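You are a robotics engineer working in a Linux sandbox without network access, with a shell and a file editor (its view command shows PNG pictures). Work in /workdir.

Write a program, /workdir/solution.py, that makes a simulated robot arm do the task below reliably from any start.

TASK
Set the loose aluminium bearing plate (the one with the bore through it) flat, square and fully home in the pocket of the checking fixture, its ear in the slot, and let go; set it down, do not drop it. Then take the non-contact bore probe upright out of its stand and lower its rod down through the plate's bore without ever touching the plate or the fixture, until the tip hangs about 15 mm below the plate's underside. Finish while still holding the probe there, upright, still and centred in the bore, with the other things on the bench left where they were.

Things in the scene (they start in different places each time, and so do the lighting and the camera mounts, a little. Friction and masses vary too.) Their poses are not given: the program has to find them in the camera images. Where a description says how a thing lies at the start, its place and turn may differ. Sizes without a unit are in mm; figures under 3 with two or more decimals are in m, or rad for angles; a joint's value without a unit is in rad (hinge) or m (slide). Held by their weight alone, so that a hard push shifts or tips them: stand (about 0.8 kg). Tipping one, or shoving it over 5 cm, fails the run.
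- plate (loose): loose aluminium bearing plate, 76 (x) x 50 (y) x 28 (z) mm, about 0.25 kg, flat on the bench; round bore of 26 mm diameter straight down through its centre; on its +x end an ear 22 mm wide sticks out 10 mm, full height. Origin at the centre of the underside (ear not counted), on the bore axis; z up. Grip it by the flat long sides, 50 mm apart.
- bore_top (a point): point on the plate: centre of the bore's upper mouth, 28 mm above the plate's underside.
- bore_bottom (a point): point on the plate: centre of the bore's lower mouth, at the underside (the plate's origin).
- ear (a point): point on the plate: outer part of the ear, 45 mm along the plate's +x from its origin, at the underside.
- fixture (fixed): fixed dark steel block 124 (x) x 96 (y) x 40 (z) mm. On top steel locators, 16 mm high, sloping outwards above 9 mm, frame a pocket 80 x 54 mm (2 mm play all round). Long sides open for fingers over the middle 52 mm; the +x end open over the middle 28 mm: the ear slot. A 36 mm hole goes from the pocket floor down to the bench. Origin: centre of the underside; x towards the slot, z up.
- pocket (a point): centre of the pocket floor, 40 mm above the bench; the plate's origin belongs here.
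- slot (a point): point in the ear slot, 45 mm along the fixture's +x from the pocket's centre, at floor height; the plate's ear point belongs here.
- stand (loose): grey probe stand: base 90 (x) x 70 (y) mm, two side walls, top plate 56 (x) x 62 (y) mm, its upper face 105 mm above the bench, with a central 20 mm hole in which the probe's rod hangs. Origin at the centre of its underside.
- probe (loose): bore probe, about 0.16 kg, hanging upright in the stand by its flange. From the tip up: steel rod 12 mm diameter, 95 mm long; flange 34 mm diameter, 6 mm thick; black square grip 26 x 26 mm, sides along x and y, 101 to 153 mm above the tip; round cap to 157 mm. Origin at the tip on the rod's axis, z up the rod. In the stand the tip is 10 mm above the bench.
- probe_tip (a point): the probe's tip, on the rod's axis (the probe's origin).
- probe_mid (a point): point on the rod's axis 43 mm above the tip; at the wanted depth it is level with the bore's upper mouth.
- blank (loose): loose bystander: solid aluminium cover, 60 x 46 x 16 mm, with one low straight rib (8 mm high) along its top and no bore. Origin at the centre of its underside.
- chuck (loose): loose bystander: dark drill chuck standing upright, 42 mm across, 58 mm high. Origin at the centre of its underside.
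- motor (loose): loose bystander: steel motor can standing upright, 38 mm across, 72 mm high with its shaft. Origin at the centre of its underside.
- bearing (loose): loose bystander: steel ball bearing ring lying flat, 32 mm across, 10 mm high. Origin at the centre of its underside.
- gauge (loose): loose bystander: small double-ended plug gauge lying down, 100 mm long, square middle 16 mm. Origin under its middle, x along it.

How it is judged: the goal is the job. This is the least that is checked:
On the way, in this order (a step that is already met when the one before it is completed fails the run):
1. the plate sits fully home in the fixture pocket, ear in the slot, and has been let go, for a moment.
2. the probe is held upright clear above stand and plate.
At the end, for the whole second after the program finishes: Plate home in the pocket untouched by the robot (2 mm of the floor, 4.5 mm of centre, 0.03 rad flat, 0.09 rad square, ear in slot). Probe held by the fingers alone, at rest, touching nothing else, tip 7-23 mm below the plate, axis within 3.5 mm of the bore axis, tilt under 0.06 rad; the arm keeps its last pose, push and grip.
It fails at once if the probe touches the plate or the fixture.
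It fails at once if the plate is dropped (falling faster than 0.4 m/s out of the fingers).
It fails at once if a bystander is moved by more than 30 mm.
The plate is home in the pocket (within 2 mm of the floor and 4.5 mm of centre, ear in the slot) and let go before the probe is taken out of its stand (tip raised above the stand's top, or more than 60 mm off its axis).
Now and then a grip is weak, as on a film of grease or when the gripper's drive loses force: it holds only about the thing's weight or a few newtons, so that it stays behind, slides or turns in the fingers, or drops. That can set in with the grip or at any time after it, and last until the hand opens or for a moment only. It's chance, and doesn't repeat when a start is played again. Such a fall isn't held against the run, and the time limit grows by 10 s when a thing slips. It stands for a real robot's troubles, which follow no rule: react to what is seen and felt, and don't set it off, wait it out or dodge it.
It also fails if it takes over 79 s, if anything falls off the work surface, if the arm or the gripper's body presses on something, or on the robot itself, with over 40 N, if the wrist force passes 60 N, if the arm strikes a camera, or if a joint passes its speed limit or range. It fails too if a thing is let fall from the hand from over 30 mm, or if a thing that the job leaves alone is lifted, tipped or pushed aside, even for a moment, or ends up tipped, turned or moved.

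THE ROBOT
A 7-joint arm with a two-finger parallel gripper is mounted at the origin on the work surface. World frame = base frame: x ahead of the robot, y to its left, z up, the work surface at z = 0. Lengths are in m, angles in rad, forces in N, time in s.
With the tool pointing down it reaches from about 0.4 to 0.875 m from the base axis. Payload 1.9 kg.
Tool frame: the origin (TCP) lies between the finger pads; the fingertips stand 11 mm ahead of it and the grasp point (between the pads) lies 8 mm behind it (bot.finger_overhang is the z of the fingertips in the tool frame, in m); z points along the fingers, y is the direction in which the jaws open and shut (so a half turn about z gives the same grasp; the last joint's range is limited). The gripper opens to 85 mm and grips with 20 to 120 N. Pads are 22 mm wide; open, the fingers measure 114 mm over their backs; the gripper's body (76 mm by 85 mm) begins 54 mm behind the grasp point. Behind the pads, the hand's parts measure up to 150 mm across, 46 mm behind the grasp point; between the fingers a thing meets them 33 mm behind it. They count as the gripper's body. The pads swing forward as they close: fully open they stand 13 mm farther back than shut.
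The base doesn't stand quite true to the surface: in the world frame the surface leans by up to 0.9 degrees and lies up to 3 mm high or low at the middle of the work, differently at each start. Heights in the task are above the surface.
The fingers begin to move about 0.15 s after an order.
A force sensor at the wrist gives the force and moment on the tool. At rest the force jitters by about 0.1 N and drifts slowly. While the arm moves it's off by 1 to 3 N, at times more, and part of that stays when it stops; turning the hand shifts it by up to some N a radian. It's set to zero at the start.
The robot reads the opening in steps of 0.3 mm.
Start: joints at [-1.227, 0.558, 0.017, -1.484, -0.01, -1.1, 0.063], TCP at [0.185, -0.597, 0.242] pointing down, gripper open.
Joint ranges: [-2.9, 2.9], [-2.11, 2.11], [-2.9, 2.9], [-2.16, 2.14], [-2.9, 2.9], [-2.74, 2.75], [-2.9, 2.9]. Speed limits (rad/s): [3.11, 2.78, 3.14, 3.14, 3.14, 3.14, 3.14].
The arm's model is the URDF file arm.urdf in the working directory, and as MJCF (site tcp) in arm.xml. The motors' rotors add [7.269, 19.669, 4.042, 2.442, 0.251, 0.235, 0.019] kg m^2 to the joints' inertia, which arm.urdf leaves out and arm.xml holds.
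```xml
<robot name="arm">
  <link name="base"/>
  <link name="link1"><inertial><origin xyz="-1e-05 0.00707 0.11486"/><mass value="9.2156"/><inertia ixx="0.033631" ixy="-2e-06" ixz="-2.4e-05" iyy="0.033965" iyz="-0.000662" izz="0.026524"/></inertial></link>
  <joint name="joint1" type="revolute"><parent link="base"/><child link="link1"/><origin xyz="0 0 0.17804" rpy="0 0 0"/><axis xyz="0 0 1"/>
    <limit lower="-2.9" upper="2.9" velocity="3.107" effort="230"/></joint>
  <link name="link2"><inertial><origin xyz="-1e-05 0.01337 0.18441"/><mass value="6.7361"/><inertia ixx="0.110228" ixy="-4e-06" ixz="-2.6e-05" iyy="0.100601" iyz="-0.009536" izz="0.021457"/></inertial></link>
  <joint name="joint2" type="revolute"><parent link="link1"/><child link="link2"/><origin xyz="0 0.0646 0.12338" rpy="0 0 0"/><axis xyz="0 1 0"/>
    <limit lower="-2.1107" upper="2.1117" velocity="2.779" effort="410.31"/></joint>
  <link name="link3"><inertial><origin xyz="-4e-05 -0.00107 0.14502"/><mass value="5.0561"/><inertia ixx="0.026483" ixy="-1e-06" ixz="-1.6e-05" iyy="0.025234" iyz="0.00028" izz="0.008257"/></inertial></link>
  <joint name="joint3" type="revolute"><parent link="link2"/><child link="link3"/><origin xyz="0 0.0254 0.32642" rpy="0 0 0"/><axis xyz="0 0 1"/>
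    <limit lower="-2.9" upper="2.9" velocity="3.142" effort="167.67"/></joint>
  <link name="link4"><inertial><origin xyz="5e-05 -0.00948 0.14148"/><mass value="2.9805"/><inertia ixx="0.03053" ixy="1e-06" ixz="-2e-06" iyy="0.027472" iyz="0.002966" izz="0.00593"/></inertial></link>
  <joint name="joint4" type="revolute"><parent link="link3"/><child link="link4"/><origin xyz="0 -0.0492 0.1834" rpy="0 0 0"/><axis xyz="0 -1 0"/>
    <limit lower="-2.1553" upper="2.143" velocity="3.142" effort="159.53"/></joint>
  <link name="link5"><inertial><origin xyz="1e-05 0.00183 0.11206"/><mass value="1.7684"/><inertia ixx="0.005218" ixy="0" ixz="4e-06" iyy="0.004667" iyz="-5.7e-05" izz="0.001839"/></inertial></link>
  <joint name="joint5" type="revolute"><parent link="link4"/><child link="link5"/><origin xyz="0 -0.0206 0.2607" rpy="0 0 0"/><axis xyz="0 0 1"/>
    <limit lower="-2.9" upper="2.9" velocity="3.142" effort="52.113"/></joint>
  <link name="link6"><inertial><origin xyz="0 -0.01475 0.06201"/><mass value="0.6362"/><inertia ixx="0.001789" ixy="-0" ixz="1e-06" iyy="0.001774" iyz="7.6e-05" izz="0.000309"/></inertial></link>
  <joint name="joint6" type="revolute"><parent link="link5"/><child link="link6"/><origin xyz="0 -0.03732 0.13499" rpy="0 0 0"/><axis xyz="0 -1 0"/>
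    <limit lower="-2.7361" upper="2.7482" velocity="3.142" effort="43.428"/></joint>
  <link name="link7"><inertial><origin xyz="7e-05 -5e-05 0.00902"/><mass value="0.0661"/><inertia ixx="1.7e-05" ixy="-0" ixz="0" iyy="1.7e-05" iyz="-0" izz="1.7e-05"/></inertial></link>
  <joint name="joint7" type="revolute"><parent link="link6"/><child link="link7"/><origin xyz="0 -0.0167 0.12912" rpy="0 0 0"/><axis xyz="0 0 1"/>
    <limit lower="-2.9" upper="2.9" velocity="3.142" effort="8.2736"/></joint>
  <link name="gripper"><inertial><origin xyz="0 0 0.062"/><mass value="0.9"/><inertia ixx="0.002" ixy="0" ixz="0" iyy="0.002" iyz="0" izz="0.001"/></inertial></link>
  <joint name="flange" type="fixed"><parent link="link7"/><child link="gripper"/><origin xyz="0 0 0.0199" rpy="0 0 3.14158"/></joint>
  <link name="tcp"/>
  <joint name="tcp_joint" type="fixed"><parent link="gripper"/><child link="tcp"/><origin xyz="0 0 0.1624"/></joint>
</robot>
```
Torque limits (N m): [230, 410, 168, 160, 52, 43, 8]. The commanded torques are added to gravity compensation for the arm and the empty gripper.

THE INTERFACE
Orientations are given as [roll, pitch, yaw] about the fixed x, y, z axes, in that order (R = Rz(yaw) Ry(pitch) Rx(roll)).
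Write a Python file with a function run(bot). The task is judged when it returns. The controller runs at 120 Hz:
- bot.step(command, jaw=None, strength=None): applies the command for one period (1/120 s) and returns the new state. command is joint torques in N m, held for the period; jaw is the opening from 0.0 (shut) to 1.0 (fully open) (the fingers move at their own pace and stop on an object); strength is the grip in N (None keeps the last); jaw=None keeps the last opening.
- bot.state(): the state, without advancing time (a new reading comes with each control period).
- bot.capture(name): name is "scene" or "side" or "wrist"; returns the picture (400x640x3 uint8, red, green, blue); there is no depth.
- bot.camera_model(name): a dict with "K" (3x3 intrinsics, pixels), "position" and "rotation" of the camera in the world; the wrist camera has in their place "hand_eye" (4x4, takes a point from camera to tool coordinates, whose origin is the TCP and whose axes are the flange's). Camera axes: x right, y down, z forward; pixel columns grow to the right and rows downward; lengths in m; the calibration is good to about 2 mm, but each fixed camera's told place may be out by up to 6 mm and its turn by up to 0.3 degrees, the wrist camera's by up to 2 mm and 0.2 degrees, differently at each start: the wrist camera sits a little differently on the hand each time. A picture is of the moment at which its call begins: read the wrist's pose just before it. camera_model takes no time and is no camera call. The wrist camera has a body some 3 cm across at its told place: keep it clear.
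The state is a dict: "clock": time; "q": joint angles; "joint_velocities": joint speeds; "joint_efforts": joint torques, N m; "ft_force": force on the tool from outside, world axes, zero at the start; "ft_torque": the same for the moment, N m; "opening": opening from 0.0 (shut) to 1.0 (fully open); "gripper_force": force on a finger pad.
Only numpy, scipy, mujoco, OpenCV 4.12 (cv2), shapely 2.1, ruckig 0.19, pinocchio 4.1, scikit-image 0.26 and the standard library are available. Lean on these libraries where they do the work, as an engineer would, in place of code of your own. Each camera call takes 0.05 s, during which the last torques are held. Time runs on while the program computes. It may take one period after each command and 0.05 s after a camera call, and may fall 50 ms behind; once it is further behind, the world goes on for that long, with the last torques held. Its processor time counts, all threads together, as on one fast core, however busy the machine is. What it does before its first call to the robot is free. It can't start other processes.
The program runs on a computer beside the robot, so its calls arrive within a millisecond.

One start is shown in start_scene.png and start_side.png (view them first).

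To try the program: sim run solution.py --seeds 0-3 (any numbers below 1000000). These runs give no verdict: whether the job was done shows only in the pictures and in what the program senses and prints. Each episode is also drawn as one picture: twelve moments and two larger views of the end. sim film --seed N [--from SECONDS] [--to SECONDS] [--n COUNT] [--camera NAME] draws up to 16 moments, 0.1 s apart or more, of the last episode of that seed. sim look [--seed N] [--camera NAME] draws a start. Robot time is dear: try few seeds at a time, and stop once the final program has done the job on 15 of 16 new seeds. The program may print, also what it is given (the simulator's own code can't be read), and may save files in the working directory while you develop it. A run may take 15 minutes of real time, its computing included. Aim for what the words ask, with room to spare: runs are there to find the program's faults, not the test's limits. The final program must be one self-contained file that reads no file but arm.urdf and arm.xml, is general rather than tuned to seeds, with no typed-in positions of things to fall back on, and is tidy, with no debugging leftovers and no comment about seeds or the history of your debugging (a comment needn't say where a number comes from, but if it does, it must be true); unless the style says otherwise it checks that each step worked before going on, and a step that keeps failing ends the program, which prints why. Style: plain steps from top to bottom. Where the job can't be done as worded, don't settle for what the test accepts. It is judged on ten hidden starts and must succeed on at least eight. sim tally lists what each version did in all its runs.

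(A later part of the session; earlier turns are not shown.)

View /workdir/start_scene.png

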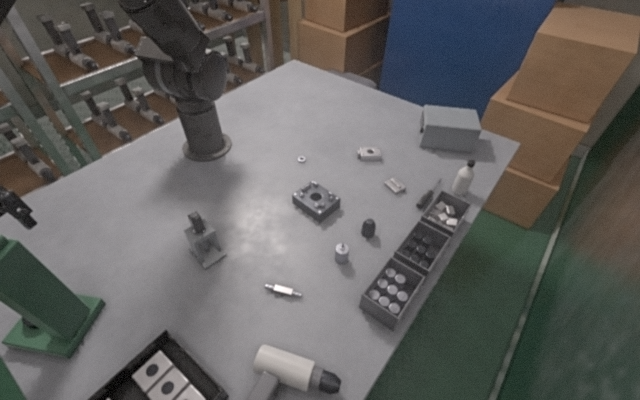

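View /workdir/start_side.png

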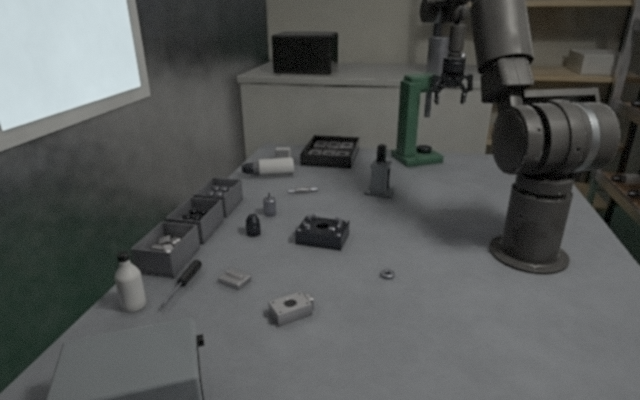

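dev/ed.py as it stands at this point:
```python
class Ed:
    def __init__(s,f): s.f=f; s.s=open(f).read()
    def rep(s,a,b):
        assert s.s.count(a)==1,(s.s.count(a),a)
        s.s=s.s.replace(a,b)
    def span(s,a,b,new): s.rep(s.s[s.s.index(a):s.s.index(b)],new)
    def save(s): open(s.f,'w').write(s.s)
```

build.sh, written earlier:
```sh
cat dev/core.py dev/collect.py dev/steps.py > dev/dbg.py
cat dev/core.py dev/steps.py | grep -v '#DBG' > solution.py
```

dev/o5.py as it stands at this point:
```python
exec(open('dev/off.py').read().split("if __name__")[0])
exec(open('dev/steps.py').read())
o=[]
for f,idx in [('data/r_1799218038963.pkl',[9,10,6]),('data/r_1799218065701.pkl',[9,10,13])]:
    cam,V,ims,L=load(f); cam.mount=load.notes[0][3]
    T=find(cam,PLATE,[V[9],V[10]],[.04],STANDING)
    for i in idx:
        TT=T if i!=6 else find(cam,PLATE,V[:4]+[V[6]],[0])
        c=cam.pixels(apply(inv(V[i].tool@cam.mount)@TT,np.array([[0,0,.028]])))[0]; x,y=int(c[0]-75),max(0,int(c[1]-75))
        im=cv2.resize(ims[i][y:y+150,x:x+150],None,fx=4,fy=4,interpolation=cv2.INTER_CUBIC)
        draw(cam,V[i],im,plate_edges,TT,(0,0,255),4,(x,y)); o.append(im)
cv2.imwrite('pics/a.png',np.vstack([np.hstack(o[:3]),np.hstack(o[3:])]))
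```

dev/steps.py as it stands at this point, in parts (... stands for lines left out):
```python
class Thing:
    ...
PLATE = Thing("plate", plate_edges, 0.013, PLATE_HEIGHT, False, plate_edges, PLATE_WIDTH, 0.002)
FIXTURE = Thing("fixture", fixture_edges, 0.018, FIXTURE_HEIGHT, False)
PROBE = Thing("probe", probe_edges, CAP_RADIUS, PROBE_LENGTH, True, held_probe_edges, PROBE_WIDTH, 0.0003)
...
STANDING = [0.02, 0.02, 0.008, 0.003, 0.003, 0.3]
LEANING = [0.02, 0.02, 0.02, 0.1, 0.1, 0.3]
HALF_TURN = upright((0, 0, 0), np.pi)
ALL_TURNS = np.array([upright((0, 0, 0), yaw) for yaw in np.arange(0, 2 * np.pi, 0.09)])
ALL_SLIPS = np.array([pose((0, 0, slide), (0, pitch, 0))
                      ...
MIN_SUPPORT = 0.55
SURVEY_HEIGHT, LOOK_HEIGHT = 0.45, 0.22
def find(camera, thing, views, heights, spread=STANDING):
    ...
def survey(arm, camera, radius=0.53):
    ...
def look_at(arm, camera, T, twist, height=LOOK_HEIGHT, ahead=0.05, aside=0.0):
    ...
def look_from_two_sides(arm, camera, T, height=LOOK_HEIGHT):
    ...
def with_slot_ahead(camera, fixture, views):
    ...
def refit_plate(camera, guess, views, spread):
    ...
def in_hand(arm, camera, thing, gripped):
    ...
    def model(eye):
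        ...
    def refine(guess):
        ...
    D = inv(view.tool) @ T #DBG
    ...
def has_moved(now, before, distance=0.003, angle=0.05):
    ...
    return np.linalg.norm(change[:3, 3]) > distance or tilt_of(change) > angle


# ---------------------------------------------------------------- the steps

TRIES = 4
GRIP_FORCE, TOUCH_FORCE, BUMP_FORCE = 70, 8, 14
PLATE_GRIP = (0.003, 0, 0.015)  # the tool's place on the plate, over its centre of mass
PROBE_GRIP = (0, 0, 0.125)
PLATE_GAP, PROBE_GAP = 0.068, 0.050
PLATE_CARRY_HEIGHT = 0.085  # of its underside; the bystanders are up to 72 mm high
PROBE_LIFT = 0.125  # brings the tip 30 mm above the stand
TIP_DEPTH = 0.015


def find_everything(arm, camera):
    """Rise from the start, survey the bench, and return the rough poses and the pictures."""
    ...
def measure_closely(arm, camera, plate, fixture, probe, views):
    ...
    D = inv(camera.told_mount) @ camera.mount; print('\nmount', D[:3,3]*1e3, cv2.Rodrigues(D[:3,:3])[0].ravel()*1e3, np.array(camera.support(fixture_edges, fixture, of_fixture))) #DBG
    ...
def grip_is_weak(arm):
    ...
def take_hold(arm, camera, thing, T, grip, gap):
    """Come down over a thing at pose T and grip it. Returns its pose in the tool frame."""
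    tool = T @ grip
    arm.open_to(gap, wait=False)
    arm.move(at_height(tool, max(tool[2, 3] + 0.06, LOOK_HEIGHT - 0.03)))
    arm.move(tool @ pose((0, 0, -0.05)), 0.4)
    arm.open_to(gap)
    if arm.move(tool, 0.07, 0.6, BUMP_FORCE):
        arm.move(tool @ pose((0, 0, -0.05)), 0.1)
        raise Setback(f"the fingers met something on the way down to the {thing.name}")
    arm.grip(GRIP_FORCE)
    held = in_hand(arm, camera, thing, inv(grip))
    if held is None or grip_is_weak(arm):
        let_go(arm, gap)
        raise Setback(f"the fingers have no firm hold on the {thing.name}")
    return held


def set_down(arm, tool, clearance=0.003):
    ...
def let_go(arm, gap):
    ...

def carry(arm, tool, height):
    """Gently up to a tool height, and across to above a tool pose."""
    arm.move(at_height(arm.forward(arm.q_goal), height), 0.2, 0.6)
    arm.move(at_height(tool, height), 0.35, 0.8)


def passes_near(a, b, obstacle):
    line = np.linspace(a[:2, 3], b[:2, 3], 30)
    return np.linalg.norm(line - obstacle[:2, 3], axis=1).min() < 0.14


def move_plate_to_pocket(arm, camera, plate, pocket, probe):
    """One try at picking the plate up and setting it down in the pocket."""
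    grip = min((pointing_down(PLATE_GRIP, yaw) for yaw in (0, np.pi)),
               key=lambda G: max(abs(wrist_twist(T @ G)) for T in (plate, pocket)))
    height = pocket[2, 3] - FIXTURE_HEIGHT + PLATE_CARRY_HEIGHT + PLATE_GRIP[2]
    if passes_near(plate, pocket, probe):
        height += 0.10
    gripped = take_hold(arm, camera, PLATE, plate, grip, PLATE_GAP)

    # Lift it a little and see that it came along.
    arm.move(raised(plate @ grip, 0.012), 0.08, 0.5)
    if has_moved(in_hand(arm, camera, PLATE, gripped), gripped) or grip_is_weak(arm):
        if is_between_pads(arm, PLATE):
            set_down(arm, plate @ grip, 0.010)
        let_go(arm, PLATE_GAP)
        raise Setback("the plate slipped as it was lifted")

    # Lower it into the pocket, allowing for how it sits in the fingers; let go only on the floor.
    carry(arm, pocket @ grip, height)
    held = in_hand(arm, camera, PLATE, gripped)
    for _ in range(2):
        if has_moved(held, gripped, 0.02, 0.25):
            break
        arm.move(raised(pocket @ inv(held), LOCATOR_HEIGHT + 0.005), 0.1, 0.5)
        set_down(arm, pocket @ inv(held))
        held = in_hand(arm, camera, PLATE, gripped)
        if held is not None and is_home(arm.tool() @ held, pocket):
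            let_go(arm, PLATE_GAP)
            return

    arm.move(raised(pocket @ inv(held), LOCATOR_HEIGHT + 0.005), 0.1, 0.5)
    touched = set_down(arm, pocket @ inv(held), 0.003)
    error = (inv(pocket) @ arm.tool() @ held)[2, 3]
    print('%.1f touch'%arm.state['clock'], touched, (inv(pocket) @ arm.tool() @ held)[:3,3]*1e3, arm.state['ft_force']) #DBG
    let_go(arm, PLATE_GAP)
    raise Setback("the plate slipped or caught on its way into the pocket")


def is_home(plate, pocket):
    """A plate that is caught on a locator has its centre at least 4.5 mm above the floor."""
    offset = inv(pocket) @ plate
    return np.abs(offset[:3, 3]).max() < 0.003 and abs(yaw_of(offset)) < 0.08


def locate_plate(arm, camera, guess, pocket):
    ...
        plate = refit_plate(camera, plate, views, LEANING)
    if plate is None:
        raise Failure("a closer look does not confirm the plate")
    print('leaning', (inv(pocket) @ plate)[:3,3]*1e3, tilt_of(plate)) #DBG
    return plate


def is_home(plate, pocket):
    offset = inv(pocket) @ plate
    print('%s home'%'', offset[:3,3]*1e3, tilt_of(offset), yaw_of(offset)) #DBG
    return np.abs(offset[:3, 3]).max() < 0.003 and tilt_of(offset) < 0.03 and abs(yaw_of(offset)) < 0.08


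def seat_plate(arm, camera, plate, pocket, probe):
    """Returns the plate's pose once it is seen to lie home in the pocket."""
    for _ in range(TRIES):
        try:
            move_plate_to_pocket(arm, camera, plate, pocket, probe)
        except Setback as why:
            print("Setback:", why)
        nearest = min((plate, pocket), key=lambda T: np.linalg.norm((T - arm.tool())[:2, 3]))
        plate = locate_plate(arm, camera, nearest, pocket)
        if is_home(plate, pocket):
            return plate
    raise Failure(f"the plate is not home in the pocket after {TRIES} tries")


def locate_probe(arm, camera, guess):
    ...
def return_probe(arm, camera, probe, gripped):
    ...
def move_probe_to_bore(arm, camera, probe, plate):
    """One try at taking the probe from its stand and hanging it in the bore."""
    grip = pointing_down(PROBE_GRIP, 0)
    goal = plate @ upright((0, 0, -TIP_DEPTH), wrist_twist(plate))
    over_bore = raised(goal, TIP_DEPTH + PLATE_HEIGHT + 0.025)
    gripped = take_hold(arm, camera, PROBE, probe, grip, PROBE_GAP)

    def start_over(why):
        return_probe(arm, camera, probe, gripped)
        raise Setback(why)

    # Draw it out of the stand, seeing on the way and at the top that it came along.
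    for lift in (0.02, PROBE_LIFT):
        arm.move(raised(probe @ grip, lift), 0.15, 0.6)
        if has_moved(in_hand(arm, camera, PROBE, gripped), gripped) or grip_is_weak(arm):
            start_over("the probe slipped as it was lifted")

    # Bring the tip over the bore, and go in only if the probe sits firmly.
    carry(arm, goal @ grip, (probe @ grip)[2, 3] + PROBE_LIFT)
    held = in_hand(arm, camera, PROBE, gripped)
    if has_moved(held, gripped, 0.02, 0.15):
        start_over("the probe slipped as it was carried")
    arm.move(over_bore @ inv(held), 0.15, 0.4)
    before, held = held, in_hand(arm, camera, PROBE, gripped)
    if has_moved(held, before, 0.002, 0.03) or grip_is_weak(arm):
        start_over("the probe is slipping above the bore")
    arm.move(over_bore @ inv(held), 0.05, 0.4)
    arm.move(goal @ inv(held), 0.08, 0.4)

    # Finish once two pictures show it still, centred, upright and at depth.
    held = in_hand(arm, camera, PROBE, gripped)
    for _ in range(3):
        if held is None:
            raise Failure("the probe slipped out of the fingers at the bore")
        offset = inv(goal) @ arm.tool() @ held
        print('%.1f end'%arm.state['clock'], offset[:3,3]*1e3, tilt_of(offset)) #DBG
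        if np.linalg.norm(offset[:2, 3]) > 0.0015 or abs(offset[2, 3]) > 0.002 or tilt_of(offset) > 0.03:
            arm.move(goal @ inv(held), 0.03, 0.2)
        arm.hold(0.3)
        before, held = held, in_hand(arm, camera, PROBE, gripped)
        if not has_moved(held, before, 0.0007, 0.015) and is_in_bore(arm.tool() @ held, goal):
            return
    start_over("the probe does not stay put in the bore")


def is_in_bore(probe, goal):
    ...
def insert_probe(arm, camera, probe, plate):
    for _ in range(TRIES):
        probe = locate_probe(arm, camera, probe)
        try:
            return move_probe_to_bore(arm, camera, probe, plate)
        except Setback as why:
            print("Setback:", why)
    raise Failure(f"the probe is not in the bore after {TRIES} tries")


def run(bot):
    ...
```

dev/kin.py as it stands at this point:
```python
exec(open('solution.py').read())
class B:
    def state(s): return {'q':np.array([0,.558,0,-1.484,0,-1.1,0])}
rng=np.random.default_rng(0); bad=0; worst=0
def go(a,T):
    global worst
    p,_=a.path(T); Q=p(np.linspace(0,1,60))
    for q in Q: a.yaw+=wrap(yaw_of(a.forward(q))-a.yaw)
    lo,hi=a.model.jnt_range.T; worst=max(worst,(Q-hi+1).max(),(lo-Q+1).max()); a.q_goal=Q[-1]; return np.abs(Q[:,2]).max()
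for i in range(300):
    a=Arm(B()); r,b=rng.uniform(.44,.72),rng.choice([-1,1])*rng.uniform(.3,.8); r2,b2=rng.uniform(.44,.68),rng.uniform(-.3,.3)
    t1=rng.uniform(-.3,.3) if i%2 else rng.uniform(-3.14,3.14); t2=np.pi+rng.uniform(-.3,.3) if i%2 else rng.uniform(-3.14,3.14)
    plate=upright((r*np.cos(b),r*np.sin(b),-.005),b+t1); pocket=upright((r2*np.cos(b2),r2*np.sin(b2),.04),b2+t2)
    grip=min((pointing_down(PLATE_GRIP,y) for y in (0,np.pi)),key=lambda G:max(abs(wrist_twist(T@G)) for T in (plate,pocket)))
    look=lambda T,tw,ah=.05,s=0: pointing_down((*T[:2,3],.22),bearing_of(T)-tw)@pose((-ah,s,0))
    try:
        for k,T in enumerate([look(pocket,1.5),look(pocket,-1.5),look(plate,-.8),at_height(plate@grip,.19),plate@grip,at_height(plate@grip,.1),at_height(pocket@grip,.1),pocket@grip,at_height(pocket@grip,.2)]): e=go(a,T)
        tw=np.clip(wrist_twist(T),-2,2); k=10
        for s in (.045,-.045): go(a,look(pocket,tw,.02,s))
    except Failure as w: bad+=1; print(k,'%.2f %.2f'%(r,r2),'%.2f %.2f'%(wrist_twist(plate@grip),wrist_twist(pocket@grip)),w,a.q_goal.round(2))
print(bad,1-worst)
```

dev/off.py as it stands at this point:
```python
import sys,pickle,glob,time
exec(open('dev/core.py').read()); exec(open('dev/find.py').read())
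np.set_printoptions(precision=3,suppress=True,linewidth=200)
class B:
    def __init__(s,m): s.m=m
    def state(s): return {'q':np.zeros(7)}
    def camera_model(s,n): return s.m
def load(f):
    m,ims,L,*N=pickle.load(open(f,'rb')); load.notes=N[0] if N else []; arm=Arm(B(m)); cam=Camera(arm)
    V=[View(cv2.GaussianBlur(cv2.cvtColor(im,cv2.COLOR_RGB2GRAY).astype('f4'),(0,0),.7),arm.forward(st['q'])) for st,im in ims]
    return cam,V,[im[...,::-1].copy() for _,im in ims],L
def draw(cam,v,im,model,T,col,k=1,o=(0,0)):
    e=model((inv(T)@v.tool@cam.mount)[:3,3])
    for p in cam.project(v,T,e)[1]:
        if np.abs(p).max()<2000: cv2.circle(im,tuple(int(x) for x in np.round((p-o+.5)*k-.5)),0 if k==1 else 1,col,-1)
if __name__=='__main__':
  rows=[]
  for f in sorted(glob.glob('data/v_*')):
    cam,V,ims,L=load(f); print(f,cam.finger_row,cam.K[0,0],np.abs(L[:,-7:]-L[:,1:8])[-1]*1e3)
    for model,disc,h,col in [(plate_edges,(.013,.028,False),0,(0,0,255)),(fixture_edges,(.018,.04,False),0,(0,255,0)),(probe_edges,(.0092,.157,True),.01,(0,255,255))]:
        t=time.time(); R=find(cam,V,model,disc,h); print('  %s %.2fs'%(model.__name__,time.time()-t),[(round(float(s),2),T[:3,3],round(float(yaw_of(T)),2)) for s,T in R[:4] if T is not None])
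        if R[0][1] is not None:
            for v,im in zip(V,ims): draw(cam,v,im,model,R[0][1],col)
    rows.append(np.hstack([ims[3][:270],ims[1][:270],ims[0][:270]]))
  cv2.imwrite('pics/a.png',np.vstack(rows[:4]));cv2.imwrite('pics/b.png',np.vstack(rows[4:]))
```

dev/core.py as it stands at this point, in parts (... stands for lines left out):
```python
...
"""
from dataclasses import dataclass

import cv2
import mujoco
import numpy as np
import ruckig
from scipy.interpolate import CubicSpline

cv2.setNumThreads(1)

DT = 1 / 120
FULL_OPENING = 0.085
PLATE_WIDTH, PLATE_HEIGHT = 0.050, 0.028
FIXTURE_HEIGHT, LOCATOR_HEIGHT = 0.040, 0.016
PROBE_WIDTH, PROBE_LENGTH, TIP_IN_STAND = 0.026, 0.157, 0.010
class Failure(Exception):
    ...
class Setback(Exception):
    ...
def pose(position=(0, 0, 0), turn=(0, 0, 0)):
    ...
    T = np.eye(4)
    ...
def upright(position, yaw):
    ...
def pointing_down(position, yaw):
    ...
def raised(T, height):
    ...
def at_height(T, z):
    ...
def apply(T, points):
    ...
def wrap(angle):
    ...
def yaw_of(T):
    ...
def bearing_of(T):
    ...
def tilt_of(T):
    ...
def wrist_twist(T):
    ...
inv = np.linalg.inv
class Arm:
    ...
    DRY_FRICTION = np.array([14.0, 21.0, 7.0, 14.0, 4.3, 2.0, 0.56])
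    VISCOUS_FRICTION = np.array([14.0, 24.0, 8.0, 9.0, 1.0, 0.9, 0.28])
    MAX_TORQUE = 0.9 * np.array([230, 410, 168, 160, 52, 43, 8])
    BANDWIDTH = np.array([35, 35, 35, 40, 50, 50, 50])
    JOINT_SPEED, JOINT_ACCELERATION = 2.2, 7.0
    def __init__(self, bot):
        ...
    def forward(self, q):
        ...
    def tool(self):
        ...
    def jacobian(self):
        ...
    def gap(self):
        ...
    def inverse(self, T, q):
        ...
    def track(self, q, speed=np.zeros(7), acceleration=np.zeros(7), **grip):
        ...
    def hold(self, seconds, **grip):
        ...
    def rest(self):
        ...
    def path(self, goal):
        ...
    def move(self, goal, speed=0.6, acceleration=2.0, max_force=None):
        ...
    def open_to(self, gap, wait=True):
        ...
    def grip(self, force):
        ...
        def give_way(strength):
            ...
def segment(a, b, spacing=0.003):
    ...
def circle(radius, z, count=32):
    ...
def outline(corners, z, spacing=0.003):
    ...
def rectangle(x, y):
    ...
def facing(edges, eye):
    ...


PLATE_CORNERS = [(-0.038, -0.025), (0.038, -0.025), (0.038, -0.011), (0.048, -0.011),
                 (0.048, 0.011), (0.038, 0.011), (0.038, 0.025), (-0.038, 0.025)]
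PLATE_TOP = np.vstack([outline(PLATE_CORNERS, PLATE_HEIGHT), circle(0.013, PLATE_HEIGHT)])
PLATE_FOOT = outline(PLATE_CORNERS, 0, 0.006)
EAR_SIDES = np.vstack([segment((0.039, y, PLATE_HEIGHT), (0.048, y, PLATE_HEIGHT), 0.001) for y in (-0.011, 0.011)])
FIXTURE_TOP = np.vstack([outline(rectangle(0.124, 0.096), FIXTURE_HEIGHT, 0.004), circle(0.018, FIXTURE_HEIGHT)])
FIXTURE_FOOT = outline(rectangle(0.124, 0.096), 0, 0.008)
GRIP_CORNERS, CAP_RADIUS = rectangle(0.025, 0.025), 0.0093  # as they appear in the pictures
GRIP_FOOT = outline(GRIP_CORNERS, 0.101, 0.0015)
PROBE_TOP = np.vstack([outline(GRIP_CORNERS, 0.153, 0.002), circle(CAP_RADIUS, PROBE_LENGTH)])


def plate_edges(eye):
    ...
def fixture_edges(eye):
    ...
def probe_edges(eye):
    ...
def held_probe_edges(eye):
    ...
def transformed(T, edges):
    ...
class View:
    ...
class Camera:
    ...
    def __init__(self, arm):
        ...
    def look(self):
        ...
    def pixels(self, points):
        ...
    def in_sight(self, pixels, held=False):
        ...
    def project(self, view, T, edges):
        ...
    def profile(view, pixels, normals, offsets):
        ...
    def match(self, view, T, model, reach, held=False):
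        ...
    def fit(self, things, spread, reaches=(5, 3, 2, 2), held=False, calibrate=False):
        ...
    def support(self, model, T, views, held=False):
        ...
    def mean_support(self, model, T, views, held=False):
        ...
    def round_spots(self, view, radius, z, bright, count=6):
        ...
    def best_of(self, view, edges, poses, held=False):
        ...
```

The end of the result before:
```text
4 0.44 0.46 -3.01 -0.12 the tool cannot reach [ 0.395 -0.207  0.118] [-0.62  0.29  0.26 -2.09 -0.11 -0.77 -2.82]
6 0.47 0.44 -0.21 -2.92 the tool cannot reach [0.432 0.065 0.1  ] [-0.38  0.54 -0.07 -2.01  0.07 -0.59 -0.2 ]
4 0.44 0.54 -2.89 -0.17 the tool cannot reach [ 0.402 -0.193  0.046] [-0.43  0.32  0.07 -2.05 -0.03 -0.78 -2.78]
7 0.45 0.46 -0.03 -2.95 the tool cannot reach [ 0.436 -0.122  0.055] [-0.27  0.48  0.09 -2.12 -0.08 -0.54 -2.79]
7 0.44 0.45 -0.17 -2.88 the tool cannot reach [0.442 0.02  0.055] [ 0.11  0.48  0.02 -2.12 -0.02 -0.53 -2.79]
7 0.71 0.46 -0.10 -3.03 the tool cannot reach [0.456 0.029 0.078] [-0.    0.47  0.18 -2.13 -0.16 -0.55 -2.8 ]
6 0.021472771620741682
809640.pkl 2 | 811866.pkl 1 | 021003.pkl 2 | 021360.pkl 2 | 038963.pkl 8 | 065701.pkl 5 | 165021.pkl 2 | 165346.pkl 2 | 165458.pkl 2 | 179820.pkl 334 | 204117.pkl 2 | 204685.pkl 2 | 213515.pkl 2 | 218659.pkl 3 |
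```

```bash
cd /workdir; python - <<'E'
import sys; sys.path.insert(0,'dev'); from ed import Ed
e=Ed('dev/steps.py')
e.rep('max(abs(wrist_twist(T @ G)) for T in (plate, pocket)))','max(awkwardness(T @ G) for T in (plate, pocket)))')
e.rep('def move_plate_to_pocket','''def awkwardness(tool):
    """A far-turned wrist is awkward, and more so close to the base, where the elbow cannot help."""
    return abs(wrist_twist(tool)) + 6 * max(0, 0.52 - np.linalg.norm(tool[:2, 3]))


def move_plate_to_pocket''')
e.save()
E
sh dev/build.sh; sed -i 's/abs(wrist_twist(T@G))/awkwardness(T@G)/' dev/kin.py; python dev/kin.py | tail
cat > dev/inj.py <<'E'
_Rec=Rec
class Rec(_Rec):
    """MODE plate: loosen the jaw at a distance along the carry; probe: fake a weak pad reading near the bore."""
    t0=None; p0=None; weak=False; done=False
    def step(s,t,**k):
        st=s.b.state(); gap=st['opening']*.085; p=s.arm.tool()[:3,3]
        if s.p0 is None and .045<gap<.052 and st['gripper_force']>50: s.p0=p
        if s.t0 is None and s.p0 is not None and np.linalg.norm((p-s.p0)[:2])>DIST: s.t0=st['clock']; k['jaw']=.66; print('INJECT drop',s.t0)
        elif s.t0 and s.t0>0 and st['clock']>s.t0+.3: k['jaw']=0.; s.t0=-1
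        if not s.done and gap<.028 and gap>.02 and abs(np.arctan2(p[1],p[0]))<.3: s.weak=s.done=True; print('INJECT weak',st['clock'])
        if gap>.04: s.weak=False
        st=super().step(t,**k)
        if s.weak: st=dict(st,gripper_force=5.)
        return st
E
(cat dev/dbg.py dev/inj.py; echo DIST=0.15) > dev/i1.py; sim run dev/i1.py --seeds 7 | grep -v drawn;  (cat dev/dbg.py dev/inj.py; echo DIST=0.30) > dev/i2.py; sim run dev/i2.py --seeds 4
```

```text
7 0.45 0.46 -0.03 -2.95 the tool cannot reach [ 0.436 -0.122  0.055] [-0.27  0.48  0.09 -2.12 -0.08 -0.54 -2.79]
7 0.44 0.45 -0.17 -2.88 the tool cannot reach [0.442 0.02  0.055] [ 0.11  0.48  0.02 -2.12 -0.02 -0.53 -2.79]
2 0.0278126114574615
seed 7: ran (31.65 s, 0.77 s of it while the program computed)
  peaks (forces smoothed over 0.04 s; joint_speed as a share of its limit): {'wrist_N': 35.15, 'joint_speed': 0.68}
  printed:
    plate 0.85 [0.419 0.316 0.003]; fixture 0.78 [0.624 0.022 0.001]; probe 0.83 [ 0.357 -0.302  0.006]; 
    mount [0.446 1.163 0.364] [ 1.893 -1.19   2.712] [0.733 0.873]
    ear [0.894 0.188] 0.87
    slot [414.213  19.09 ]
    12.3 held 0.74 [-0.454 -0.102  0.425] [0.    0.015 0.   ] 48.7 72
    12.9 held 0.73 [-0.016  0.024 -0.099] [ 0.    -0.003 -0.   ] 48.7 73
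    INJECT drop 14.4583
    INJECT weak 15.125
    15.4 gap 0.0
    Setback: the plate slipped or caught on its way into the pocket
    ear [0.406 0.324] 0.32
    plate 0.87 [0.577 0.119 0.002]; leaning [-67.462  84.495 -39.587] 0.04332413075414052
    ear [0.963 0.   ] 0.84
    home [-67.504  83.154 -38.731] 0.233
    Setback: the fingers met something on the way down to the plate
    ear [0.963 0.111] 0.92
    home [-67.858  83.395 -39.999] 0.231
    plate 0.91 [0.577 0.119 0.003]; leaning [-66.563  84.477 -39.381] 0.06149723311920409
    ear [0.962 0.111] 0.92
    home [-67.863  83.352 -40.013] 0.231
    Setback: the fingers met something on the way down to the plate
    ear [0.951 0.08 ] 0.91
    home [-67.857  83.364 -39.975] 0.230
    plate 0.88 [0.578 0.119 0.003]; leaning [-66.533  84.752 -39.368] 0.07132484847260467
    ear [0.95  0.074] 0.91
    home [-67.882  83.341 -40.004] 0.230
    Setback: the fingers met something on the way down to the plate
    ear [0.956 0.126] 0.91
    home [-67.864  83.364 -39.986] 0.230
    plate 0.87 [0.577 0.119 0.003]; leaning [-66.588  84.678 -39.459] 0.06821098642550637
    ear [0.957 0.125] 0.91
    home [-67.884  83.355 -39.971] 0.230
    Stopped: the plate is not home in the pocket after 4 tries
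    data/r_1799218412496.pkl
1 run
seed 4: ran (53.82 s, 0.28 s of it while the program computed)
  peaks (forces smoothed over 0.04 s; joint_speed as a share of its limit): {'wrist_N': 14.58, 'joint_speed': 0.68}
  printed:
    plate 0.82 [ 0.526  0.315 -0.002]; fixture 0.79 [ 0.574  0.002 -0.001]; probe 0.78 [ 0.5   -0.322  0.01 ]; 
    mount [-0.243  1.173  0.48 ] [0.215 0.375 2.095] [0.767 0.773]
    ear [0.908 0.121] 0.84
    slot [452.166  19.538]
    12.6 held 0.70 [-0.06   0.103  0.28 ] [-0.     0.009  0.001] 48.7 72
    13.2 held 0.67 [ 0.044 -0.001  0.005] [-0.    -0.001 -0.   ] 48.7 72
    INJECT drop 15.2333
    15.6 gap 0.05618957845433256
    Setback: the plate slipped or caught on its way into the pocket
    ear [0.96  0.233] 0.85
    home [-0.074 -0.369  0.363] 0.042
    home [-0.074 -0.369  0.363] 0.042
    probe [ 0.028 -0.105 -0.216] [0.764 0.795]
    23.6 held 0.61 [-0.714  0.145  0.672] [ 0.    -0.005 -0.001] 25.8 4
    Setback: the fingers have no firm hold on the probe
    probe [-0.547 -0.244 -0.462] [0.816 0.851]
    29.0 held 0.64 [-0.678  0.172  0.733] [-0.001 -0.001 -0.001] 25.2 69
    29.6 held 0.63 [-0.416 -0.043  0.724] [-0.001  0.004 -0.001] 25.2 69
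    30.9 held 0.75 [-0.374 -0.052  0.523] [ 0.001  0.002 -0.   ] 25.2 69
    INJECT weak 31.725
    32.6 held 0.68 [-0.266 -0.006  0.179] [-0.     0.002  0.001] 25.2 5
    33.5 held 0.70 [-0.429 -0.041  0.725] [0.    0.002 0.001] 25.2 5
    33.7 held 0.70 [-0.431 -0.041  0.686] [0.    0.002 0.001] 25.2 5
    36.0 held 0.75 [-0.362 -0.05   0.537] [ 0.001  0.004 -0.   ] 25.2 5
    Setback: the probe is slipping above the bore
    probe [0.699 0.054 0.061] [0.803 0.827]
    45.9 held 0.62 [-0.676  0.119  0.642] [ 0.  0. -0.] 25.2 69
    46.6 held 0.63 [-0.466  0.013  0.844] [-0.     0.006 -0.001] 25.2 69
    47.8 held 0.72 [-0.488 -0.019  0.824] [ 0.     0.004 -0.   ] 25.2 69
    49.5 held 0.67 [-0.316  0.042  0.263] [-0.001  0.003  0.001] 25.2 69
    50.4 held 0.69 [-0.496 -0.021  0.903] [0.    0.005 0.   ] 25.2 69
    51.9 held 0.73 [-0.299  0.038  0.324] [0.001 0.004 0.001] 25.2 69
    end [0.245 0.06  0.746] 0.001
    52.4 held 0.73 [-0.284  0.036  0.324] [0.001 0.005 0.001] 25.2 69
    end [0.338 0.052 0.744] 0.001
    Done: the plate is home and the probe is held in its bore.
    data/r_1799218470457.pkl
seed 4 drawn, picture: /workdir/pics/film_26_4.png
1 run
```

```bash
cd /workdir; python - <<'E'
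import pickle,cv2,numpy as np
m,ims,L,N=pickle.load(open('data/r_1799218412496.pkl','rb'))
cv2.imwrite('pics/a.png',np.hstack([ims[i][1][...,::-1] for i in (-2,-1)]))
E
```

View /workdir/pics/a.png

View /workdir/pics/film_26_4.png

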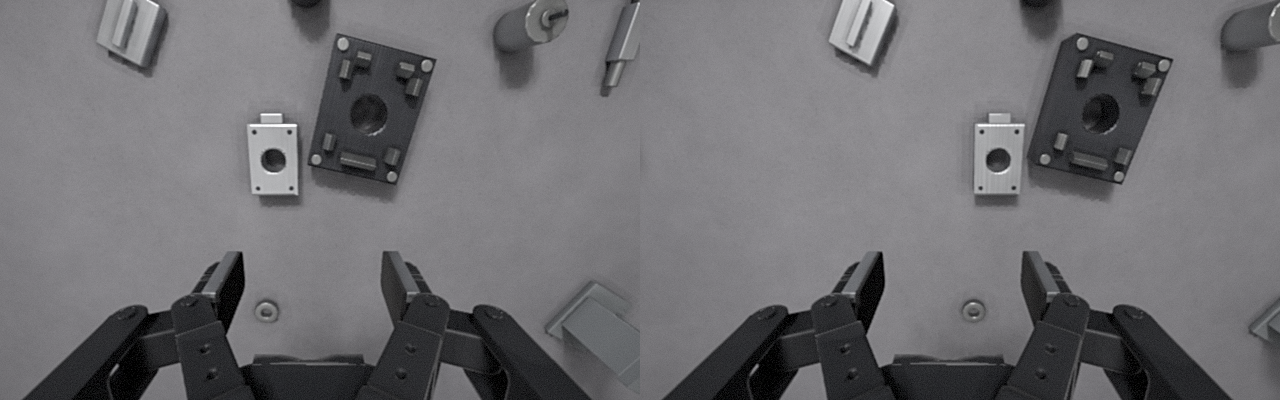

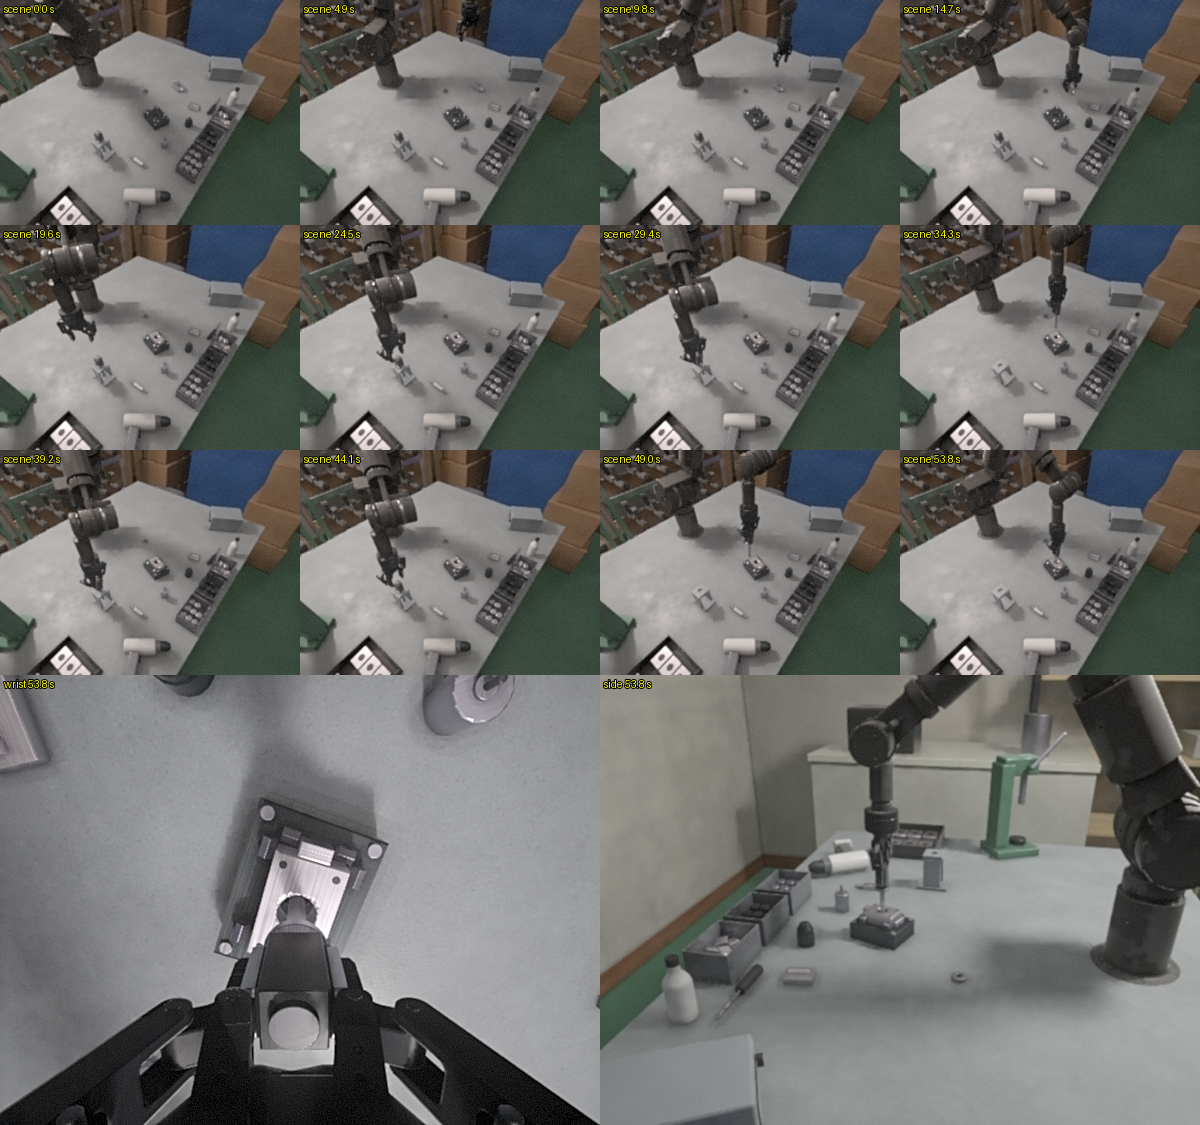

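```bash
cd /workdir; python - <<'E'
import sys; sys.path.insert(0,'dev'); from ed import Ed
e=Ed('dev/core.py')
e.rep('from scipy.interpolate import CubicSpline\n','from scipy.interpolate import CubicSpline\nfrom shapely import LineString, Point, Polygon\n')
e.rep('FIXTURE_TOP = np.vstack([outline(rectangle(0.124, 0.096),','FIXTURE_CORNERS = rectangle(0.124, 0.096)\nFIXTURE_TOP = np.vstack([outline(FIXTURE_CORNERS,')
e.rep('FIXTURE_FOOT = outline(rectangle(0.124, 0.096),','FIXTURE_FOOT = outline(FIXTURE_CORNERS,')
e.save()
e=Ed('dev/steps.py')
e.rep('''PLATE_GRIP = (0.003, 0, 0.015)  # the tool's place on the plate, over its centre of mass
PROBE_GRIP = (0, 0, 0.125)
PLATE_GAP, PROBE_GAP = 0.068, 0.050
''','''PLATE_GRIP_HEIGHT, PROBE_GRIP_HEIGHT = 0.015, 0.125  # of the tool, above the underside and the tip
PLATE_GRIP_PLACES = (0.003, -0.02, 0.02, -0.032, 0.032)  # along x; the first is over the centre of mass
PLATE_GAP, PROBE_GAP = 0.063, 0.050
''')
e.rep('pointing_down(PROBE_GRIP, 0)','pointing_down((0, 0, PROBE_GRIP_HEIGHT), 0)')
e.span('def passes_near','def awkwardness','''def footprint(T, corners):
    return Polygon(np.array(corners) @ T[:2, :2].T + T[:2, 3])


def free_grip_place(plate, pocket):
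    """Where along the plate the open fingers come down clear of the fixture's block."""
    fingers = rectangle(0.030, PLATE_GAP + 0.038)
    for x in PLATE_GRIP_PLACES:
        on_top = plate[2, 3] > pocket[2, 3] - 0.005
        if on_top or footprint(plate @ pose((x, 0, 0)), fingers).disjoint(footprint(pocket, FIXTURE_CORNERS)):
            return x
    raise Failure("the plate lies too close to the fixture to be gripped")


def plate_carry_height(route, pocket, probe):
    """Tool height for carrying the plate: low, unless the route passes the probe's stand."""
    near_stand = LineString([T[:2, 3] for T in route]).distance(Point(probe[:2, 3])) < 0.14
    return pocket[2, 3] - FIXTURE_HEIGHT + PLATE_CARRY_HEIGHT + PLATE_GRIP_HEIGHT + (0.10 if near_stand else 0)


''')
e.span('def move_plate_to_pocket','def is_home','''def pick_up_plate(arm, camera, plate, place, destination):
    """Grip the plate, lift it a little and see that it came along. Returns its pose in the tool frame."""
    grip = min((pointing_down((place, 0, PLATE_GRIP_HEIGHT), yaw) for yaw in (0, np.pi)),
               key=lambda G: max(awkwardness(T @ G) for T in (plate, destination)))
    gripped = take_hold(arm, camera, PLATE, plate, grip, PLATE_GAP)
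    arm.move(raised(plate @ grip, 0.012), 0.08, 0.5)
    if has_moved(in_hand(arm, camera, PLATE, gripped), gripped) or grip_is_weak(arm):
        if is_between_pads(arm, PLATE):
            set_down(arm, plate @ grip, 0.010)
        let_go(arm, PLATE_GAP)
        raise Setback("the plate slipped as it was lifted")
    return gripped


def lower_into_pocket(arm, camera, pocket, gripped):
    """Lower the plate, allowing for how it sits in the fingers. Returns whether it reached the floor."""
    held = in_hand(arm, camera, PLATE, gripped)
    for _ in range(2):
        if has_moved(held, gripped, 0.02, 0.25):
            break
        arm.move(raised(pocket @ inv(held), LOCATOR_HEIGHT + 0.005), 0.1, 0.5)
        set_down(arm, pocket @ inv(held))
        held = in_hand(arm, camera, PLATE, gripped)
        if held is not None and is_home(arm.tool() @ held, pocket):
            return True
    return False


def move_plate_to_pocket(arm, camera, plate, pocket, probe, clear_spot):
    """One try at seating the plate. If it cannot go in, it is set down on the clear spot."""
    place = free_grip_place(plate, pocket)
    fits_pocket = place == PLATE_GRIP_PLACES[0]
    height = plate_carry_height((plate, pocket, clear_spot), pocket, probe)
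    gripped = pick_up_plate(arm, camera, plate, place, pocket if fits_pocket else clear_spot)
    if fits_pocket:
        carry(arm, pocket @ inv(gripped), height)
        if lower_into_pocket(arm, camera, pocket, gripped):
            let_go(arm, PLATE_GAP)
            return
    if not is_between_pads(arm, PLATE):
        let_go(arm, PLATE_GAP)
        raise Setback("the plate fell from the fingers")
    carry(arm, clear_spot @ inv(gripped), height)
    arm.move(raised(clear_spot @ inv(gripped), 0.04), 0.15, 0.5, BUMP_FORCE)
    set_down(arm, clear_spot @ inv(gripped), 0.005)
    let_go(arm, PLATE_GAP)
    raise Setback("the plate had to be set down for a better grip")


''')
e.rep('''    for _ in range(TRIES):
        try:
            move_plate_to_pocket(arm, camera, plate, pocket, probe)''','''    clear_spot = plate
    for _ in range(TRIES):
        try:
            move_plate_to_pocket(arm, camera, plate, pocket, probe, clear_spot)''')
e.rep('min((plate, pocket), key=lambda T: np','min((plate, pocket, clear_spot), key=lambda T: np')
e.rep('''    for x in PLATE_GRIP_PLACES:
        on_top = plate[2, 3] > pocket[2, 3] - 0.005
''','''    on_top = plate[2, 3] > pocket[2, 3] - 0.005
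    for x in PLATE_GRIP_PLACES:
''')
e.rep('arm.move(tool, 0.07, 0.6, BUMP_FORCE)','arm.move(tool, 0.06, 0.6, BUMP_FORCE)')
e.save()
E
sh dev/build.sh; sed -i 's/if not s.done and gap/if False and gap/' dev/inj.py; (cat dev/dbg.py dev/inj.py; echo DIST=0.15) > dev/i1.py; sim run dev/i1.py --seeds 7 | grep -v drawn;  (cat dev/dbg.py dev/inj.py; echo DIST=0.27) > dev/i2.py; sim run dev/i2.py --seeds 12
```

```text
seed 7: ran (53.69 s, 0.59 s of it while the program computed)
  peaks (forces smoothed over 0.04 s; joint_speed as a share of its limit): {'wrist_N': 15.89, 'joint_speed': 0.68}
  printed:
    plate 0.85 [0.419 0.316 0.003]; fixture 0.78 [0.624 0.022 0.001]; probe 0.83 [ 0.357 -0.302  0.006]; 
    mount [0.481 1.119 0.352] [ 1.81  -1.261  2.671] [0.725 0.875]
    ear [0.894 0.168] 0.87
    slot [417.944  21.275]
    12.4 held 0.74 [-0.423 -0.082  0.453] [0.    0.014 0.001] 48.7 72
    13.0 held 0.71 [-0.056  0.02  -0.021] [ 0.    -0.004  0.   ] 48.7 73
    INJECT drop 14.575
    15.6 gap 0.0
    Setback: the plate fell from the fingers
    ear [0.464 0.312] 0.32
    plate 0.90 [0.572 0.114 0.002]; leaning [-70.632  78.31  -39.55 ] 0.042769033140948515
    ear [0.961 0.   ] 0.84
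    home [-70.474  76.903 -38.59 ] 0.228
    21.7 held 0.79 [ 0.215 -0.093  2.93 ] [0.    0.058 0.001] 48.4 72
    22.3 held 0.79 [ 0.01   0.003 -0.047] [ 0.    -0.002  0.001] 48.4 73
    Setback: the plate had to be set down for a better grip
    ear [0.97  0.137] 0.87
    home [-264.224  241.832  -39.123] 0.771
    plate 0.88 [0.421 0.317 0.004]; leaning [-262.863  243.659  -38.871] 0.08154667897567255
    ear [0.971 0.14 ] 0.87
    home [-264.245  241.821  -39.105] 0.771
    32.5 held 0.73 [-0.398 -0.087  0.568] [0.    0.015 0.001] 48.7 73
    33.0 held 0.72 [ 0.015 -0.014  0.022] [ 0.    -0.001  0.   ] 48.4 73
    35.6 held 0.71 [0.092 0.039 0.067] [-0.     0.001 -0.001] 48.4 73
    37.5 held 0.71 [ 0.542  0.069 -0.473] [0.   0.02 0.  ] 48.4 74
    home [ 0.882 -0.053 -0.1  ] -0.001
    ear [0.935 0.17 ] 0.89
    home [ 0.49  -0.165  0.697] -0.002
    home [ 0.49  -0.165  0.697] -0.002
    probe [-0.164 -0.204  0.067] [0.789 0.854]
    45.7 held 0.66 [-0.291 -0.013  0.107] [-0.     0.002  0.001] 25.2 69
    46.3 held 0.64 [-0.129  0.106  0.257] [-0.002  0.001  0.   ] 25.2 69
    47.5 held 0.70 [-0.172 -0.054  0.324] [0.001 0.001 0.001] 25.2 69
    49.5 held 0.73 [-0.261 -0.166  0.589] [0.003 0.006 0.001] 25.2 69
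    50.4 held 0.74 [-0.214 -0.061  0.472] [0.001 0.005 0.001] 25.2 69
    51.8 held 0.75 [-0.259 -0.217  0.522] [0.003 0.004 0.001] 25.2 69
    end [0.01  0.382 0.114] 0.002
    52.2 held 0.76 [-0.288 -0.158  0.58 ] [0.003 0.005 0.001] 25.2 69
    end [0.01  0.374 0.055] 0.002
    Done: the plate is home and the probe is held in its bore.
    data/r_1799218578853.pkl
1 run
seed 12: ran (42.63 s, 0.55 s of it while the program computed)
  peaks (forces smoothed over 0.04 s; joint_speed as a share of its limit): {'wrist_N': 27.88, 'joint_speed': 0.68}
  printed:
    plate 0.87 [ 0.541  0.36  -0.003]; fixture 0.82 [0.598 0.058 0.   ]; probe 0.86 [ 0.416 -0.403  0.012]; 
    mount [-0.287  1.367  0.574] [-0.383  1.288  0.582] [0.795 0.792]
    ear [0.912 0.173] 0.89
    slot [333.29   46.614]
    12.2 held 0.64 [ 0.135 -0.044 -0.173] [-0.     0.004  0.004] 48.4 72
    12.8 held 0.65 [-0.208 -0.01   0.115] [ 0.    -0.003  0.001] 48.4 72
    INJECT drop 14.6833
    15.2 held 0.44 [ 0.764  0.686 29.057] [ 0.001 -0.175 -0.005] 52.7 0
    Setback: the plate had to be set down for a better grip
    ear [0.05  0.069] 0.05
    plate 0.55 None; plate 0.83 [0.597 0.059 0.041]; leaning [ 0.418  1.643 -0.138] 0.003628446593061569
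    ear [0.825 0.222] 0.82
    home [0.889 1.788 0.355] -0.012
    probe [ 0.212 -0.286 -1.1  ] [0.816 0.774]
    34.3 held 0.68 [-0.232  0.034  0.65 ] [ 0.001  0.013 -0.   ] 25.2 69
    35.0 held 0.64 [-0.153 -0.068  0.205] [ 0.002  0.002 -0.   ] 25.2 69
    36.2 held 0.71 [-0.096 -0.053  0.236] [ 0.001  0.003 -0.   ] 25.2 69
    38.4 held 0.67 [ 0.092  0.104 -0.043] [ 0.002 -0.003  0.   ] 25.2 69
    39.3 held 0.69 [ 0.073 -0.083 -0.014] [ 0.002 -0.004  0.   ] 25.2 69
    40.7 held 0.70 [ 0.175  0.074 -0.185] [ 0.001 -0.006  0.   ] 25.2 69
    end [ 0.016 -0.11   0.331] 0.002
    41.2 held 0.71 [ 0.087  0.124 -0.081] [ 0.002 -0.001 -0.   ] 25.2 69
    end [ 0.489 -0.061  0.227] 0.003
    Done: the plate is home and the probe is held in its bore.
    data/r_1799218630076.pkl
seed 12 drawn, picture: /workdir/pics/film_28_12.png
1 run
```

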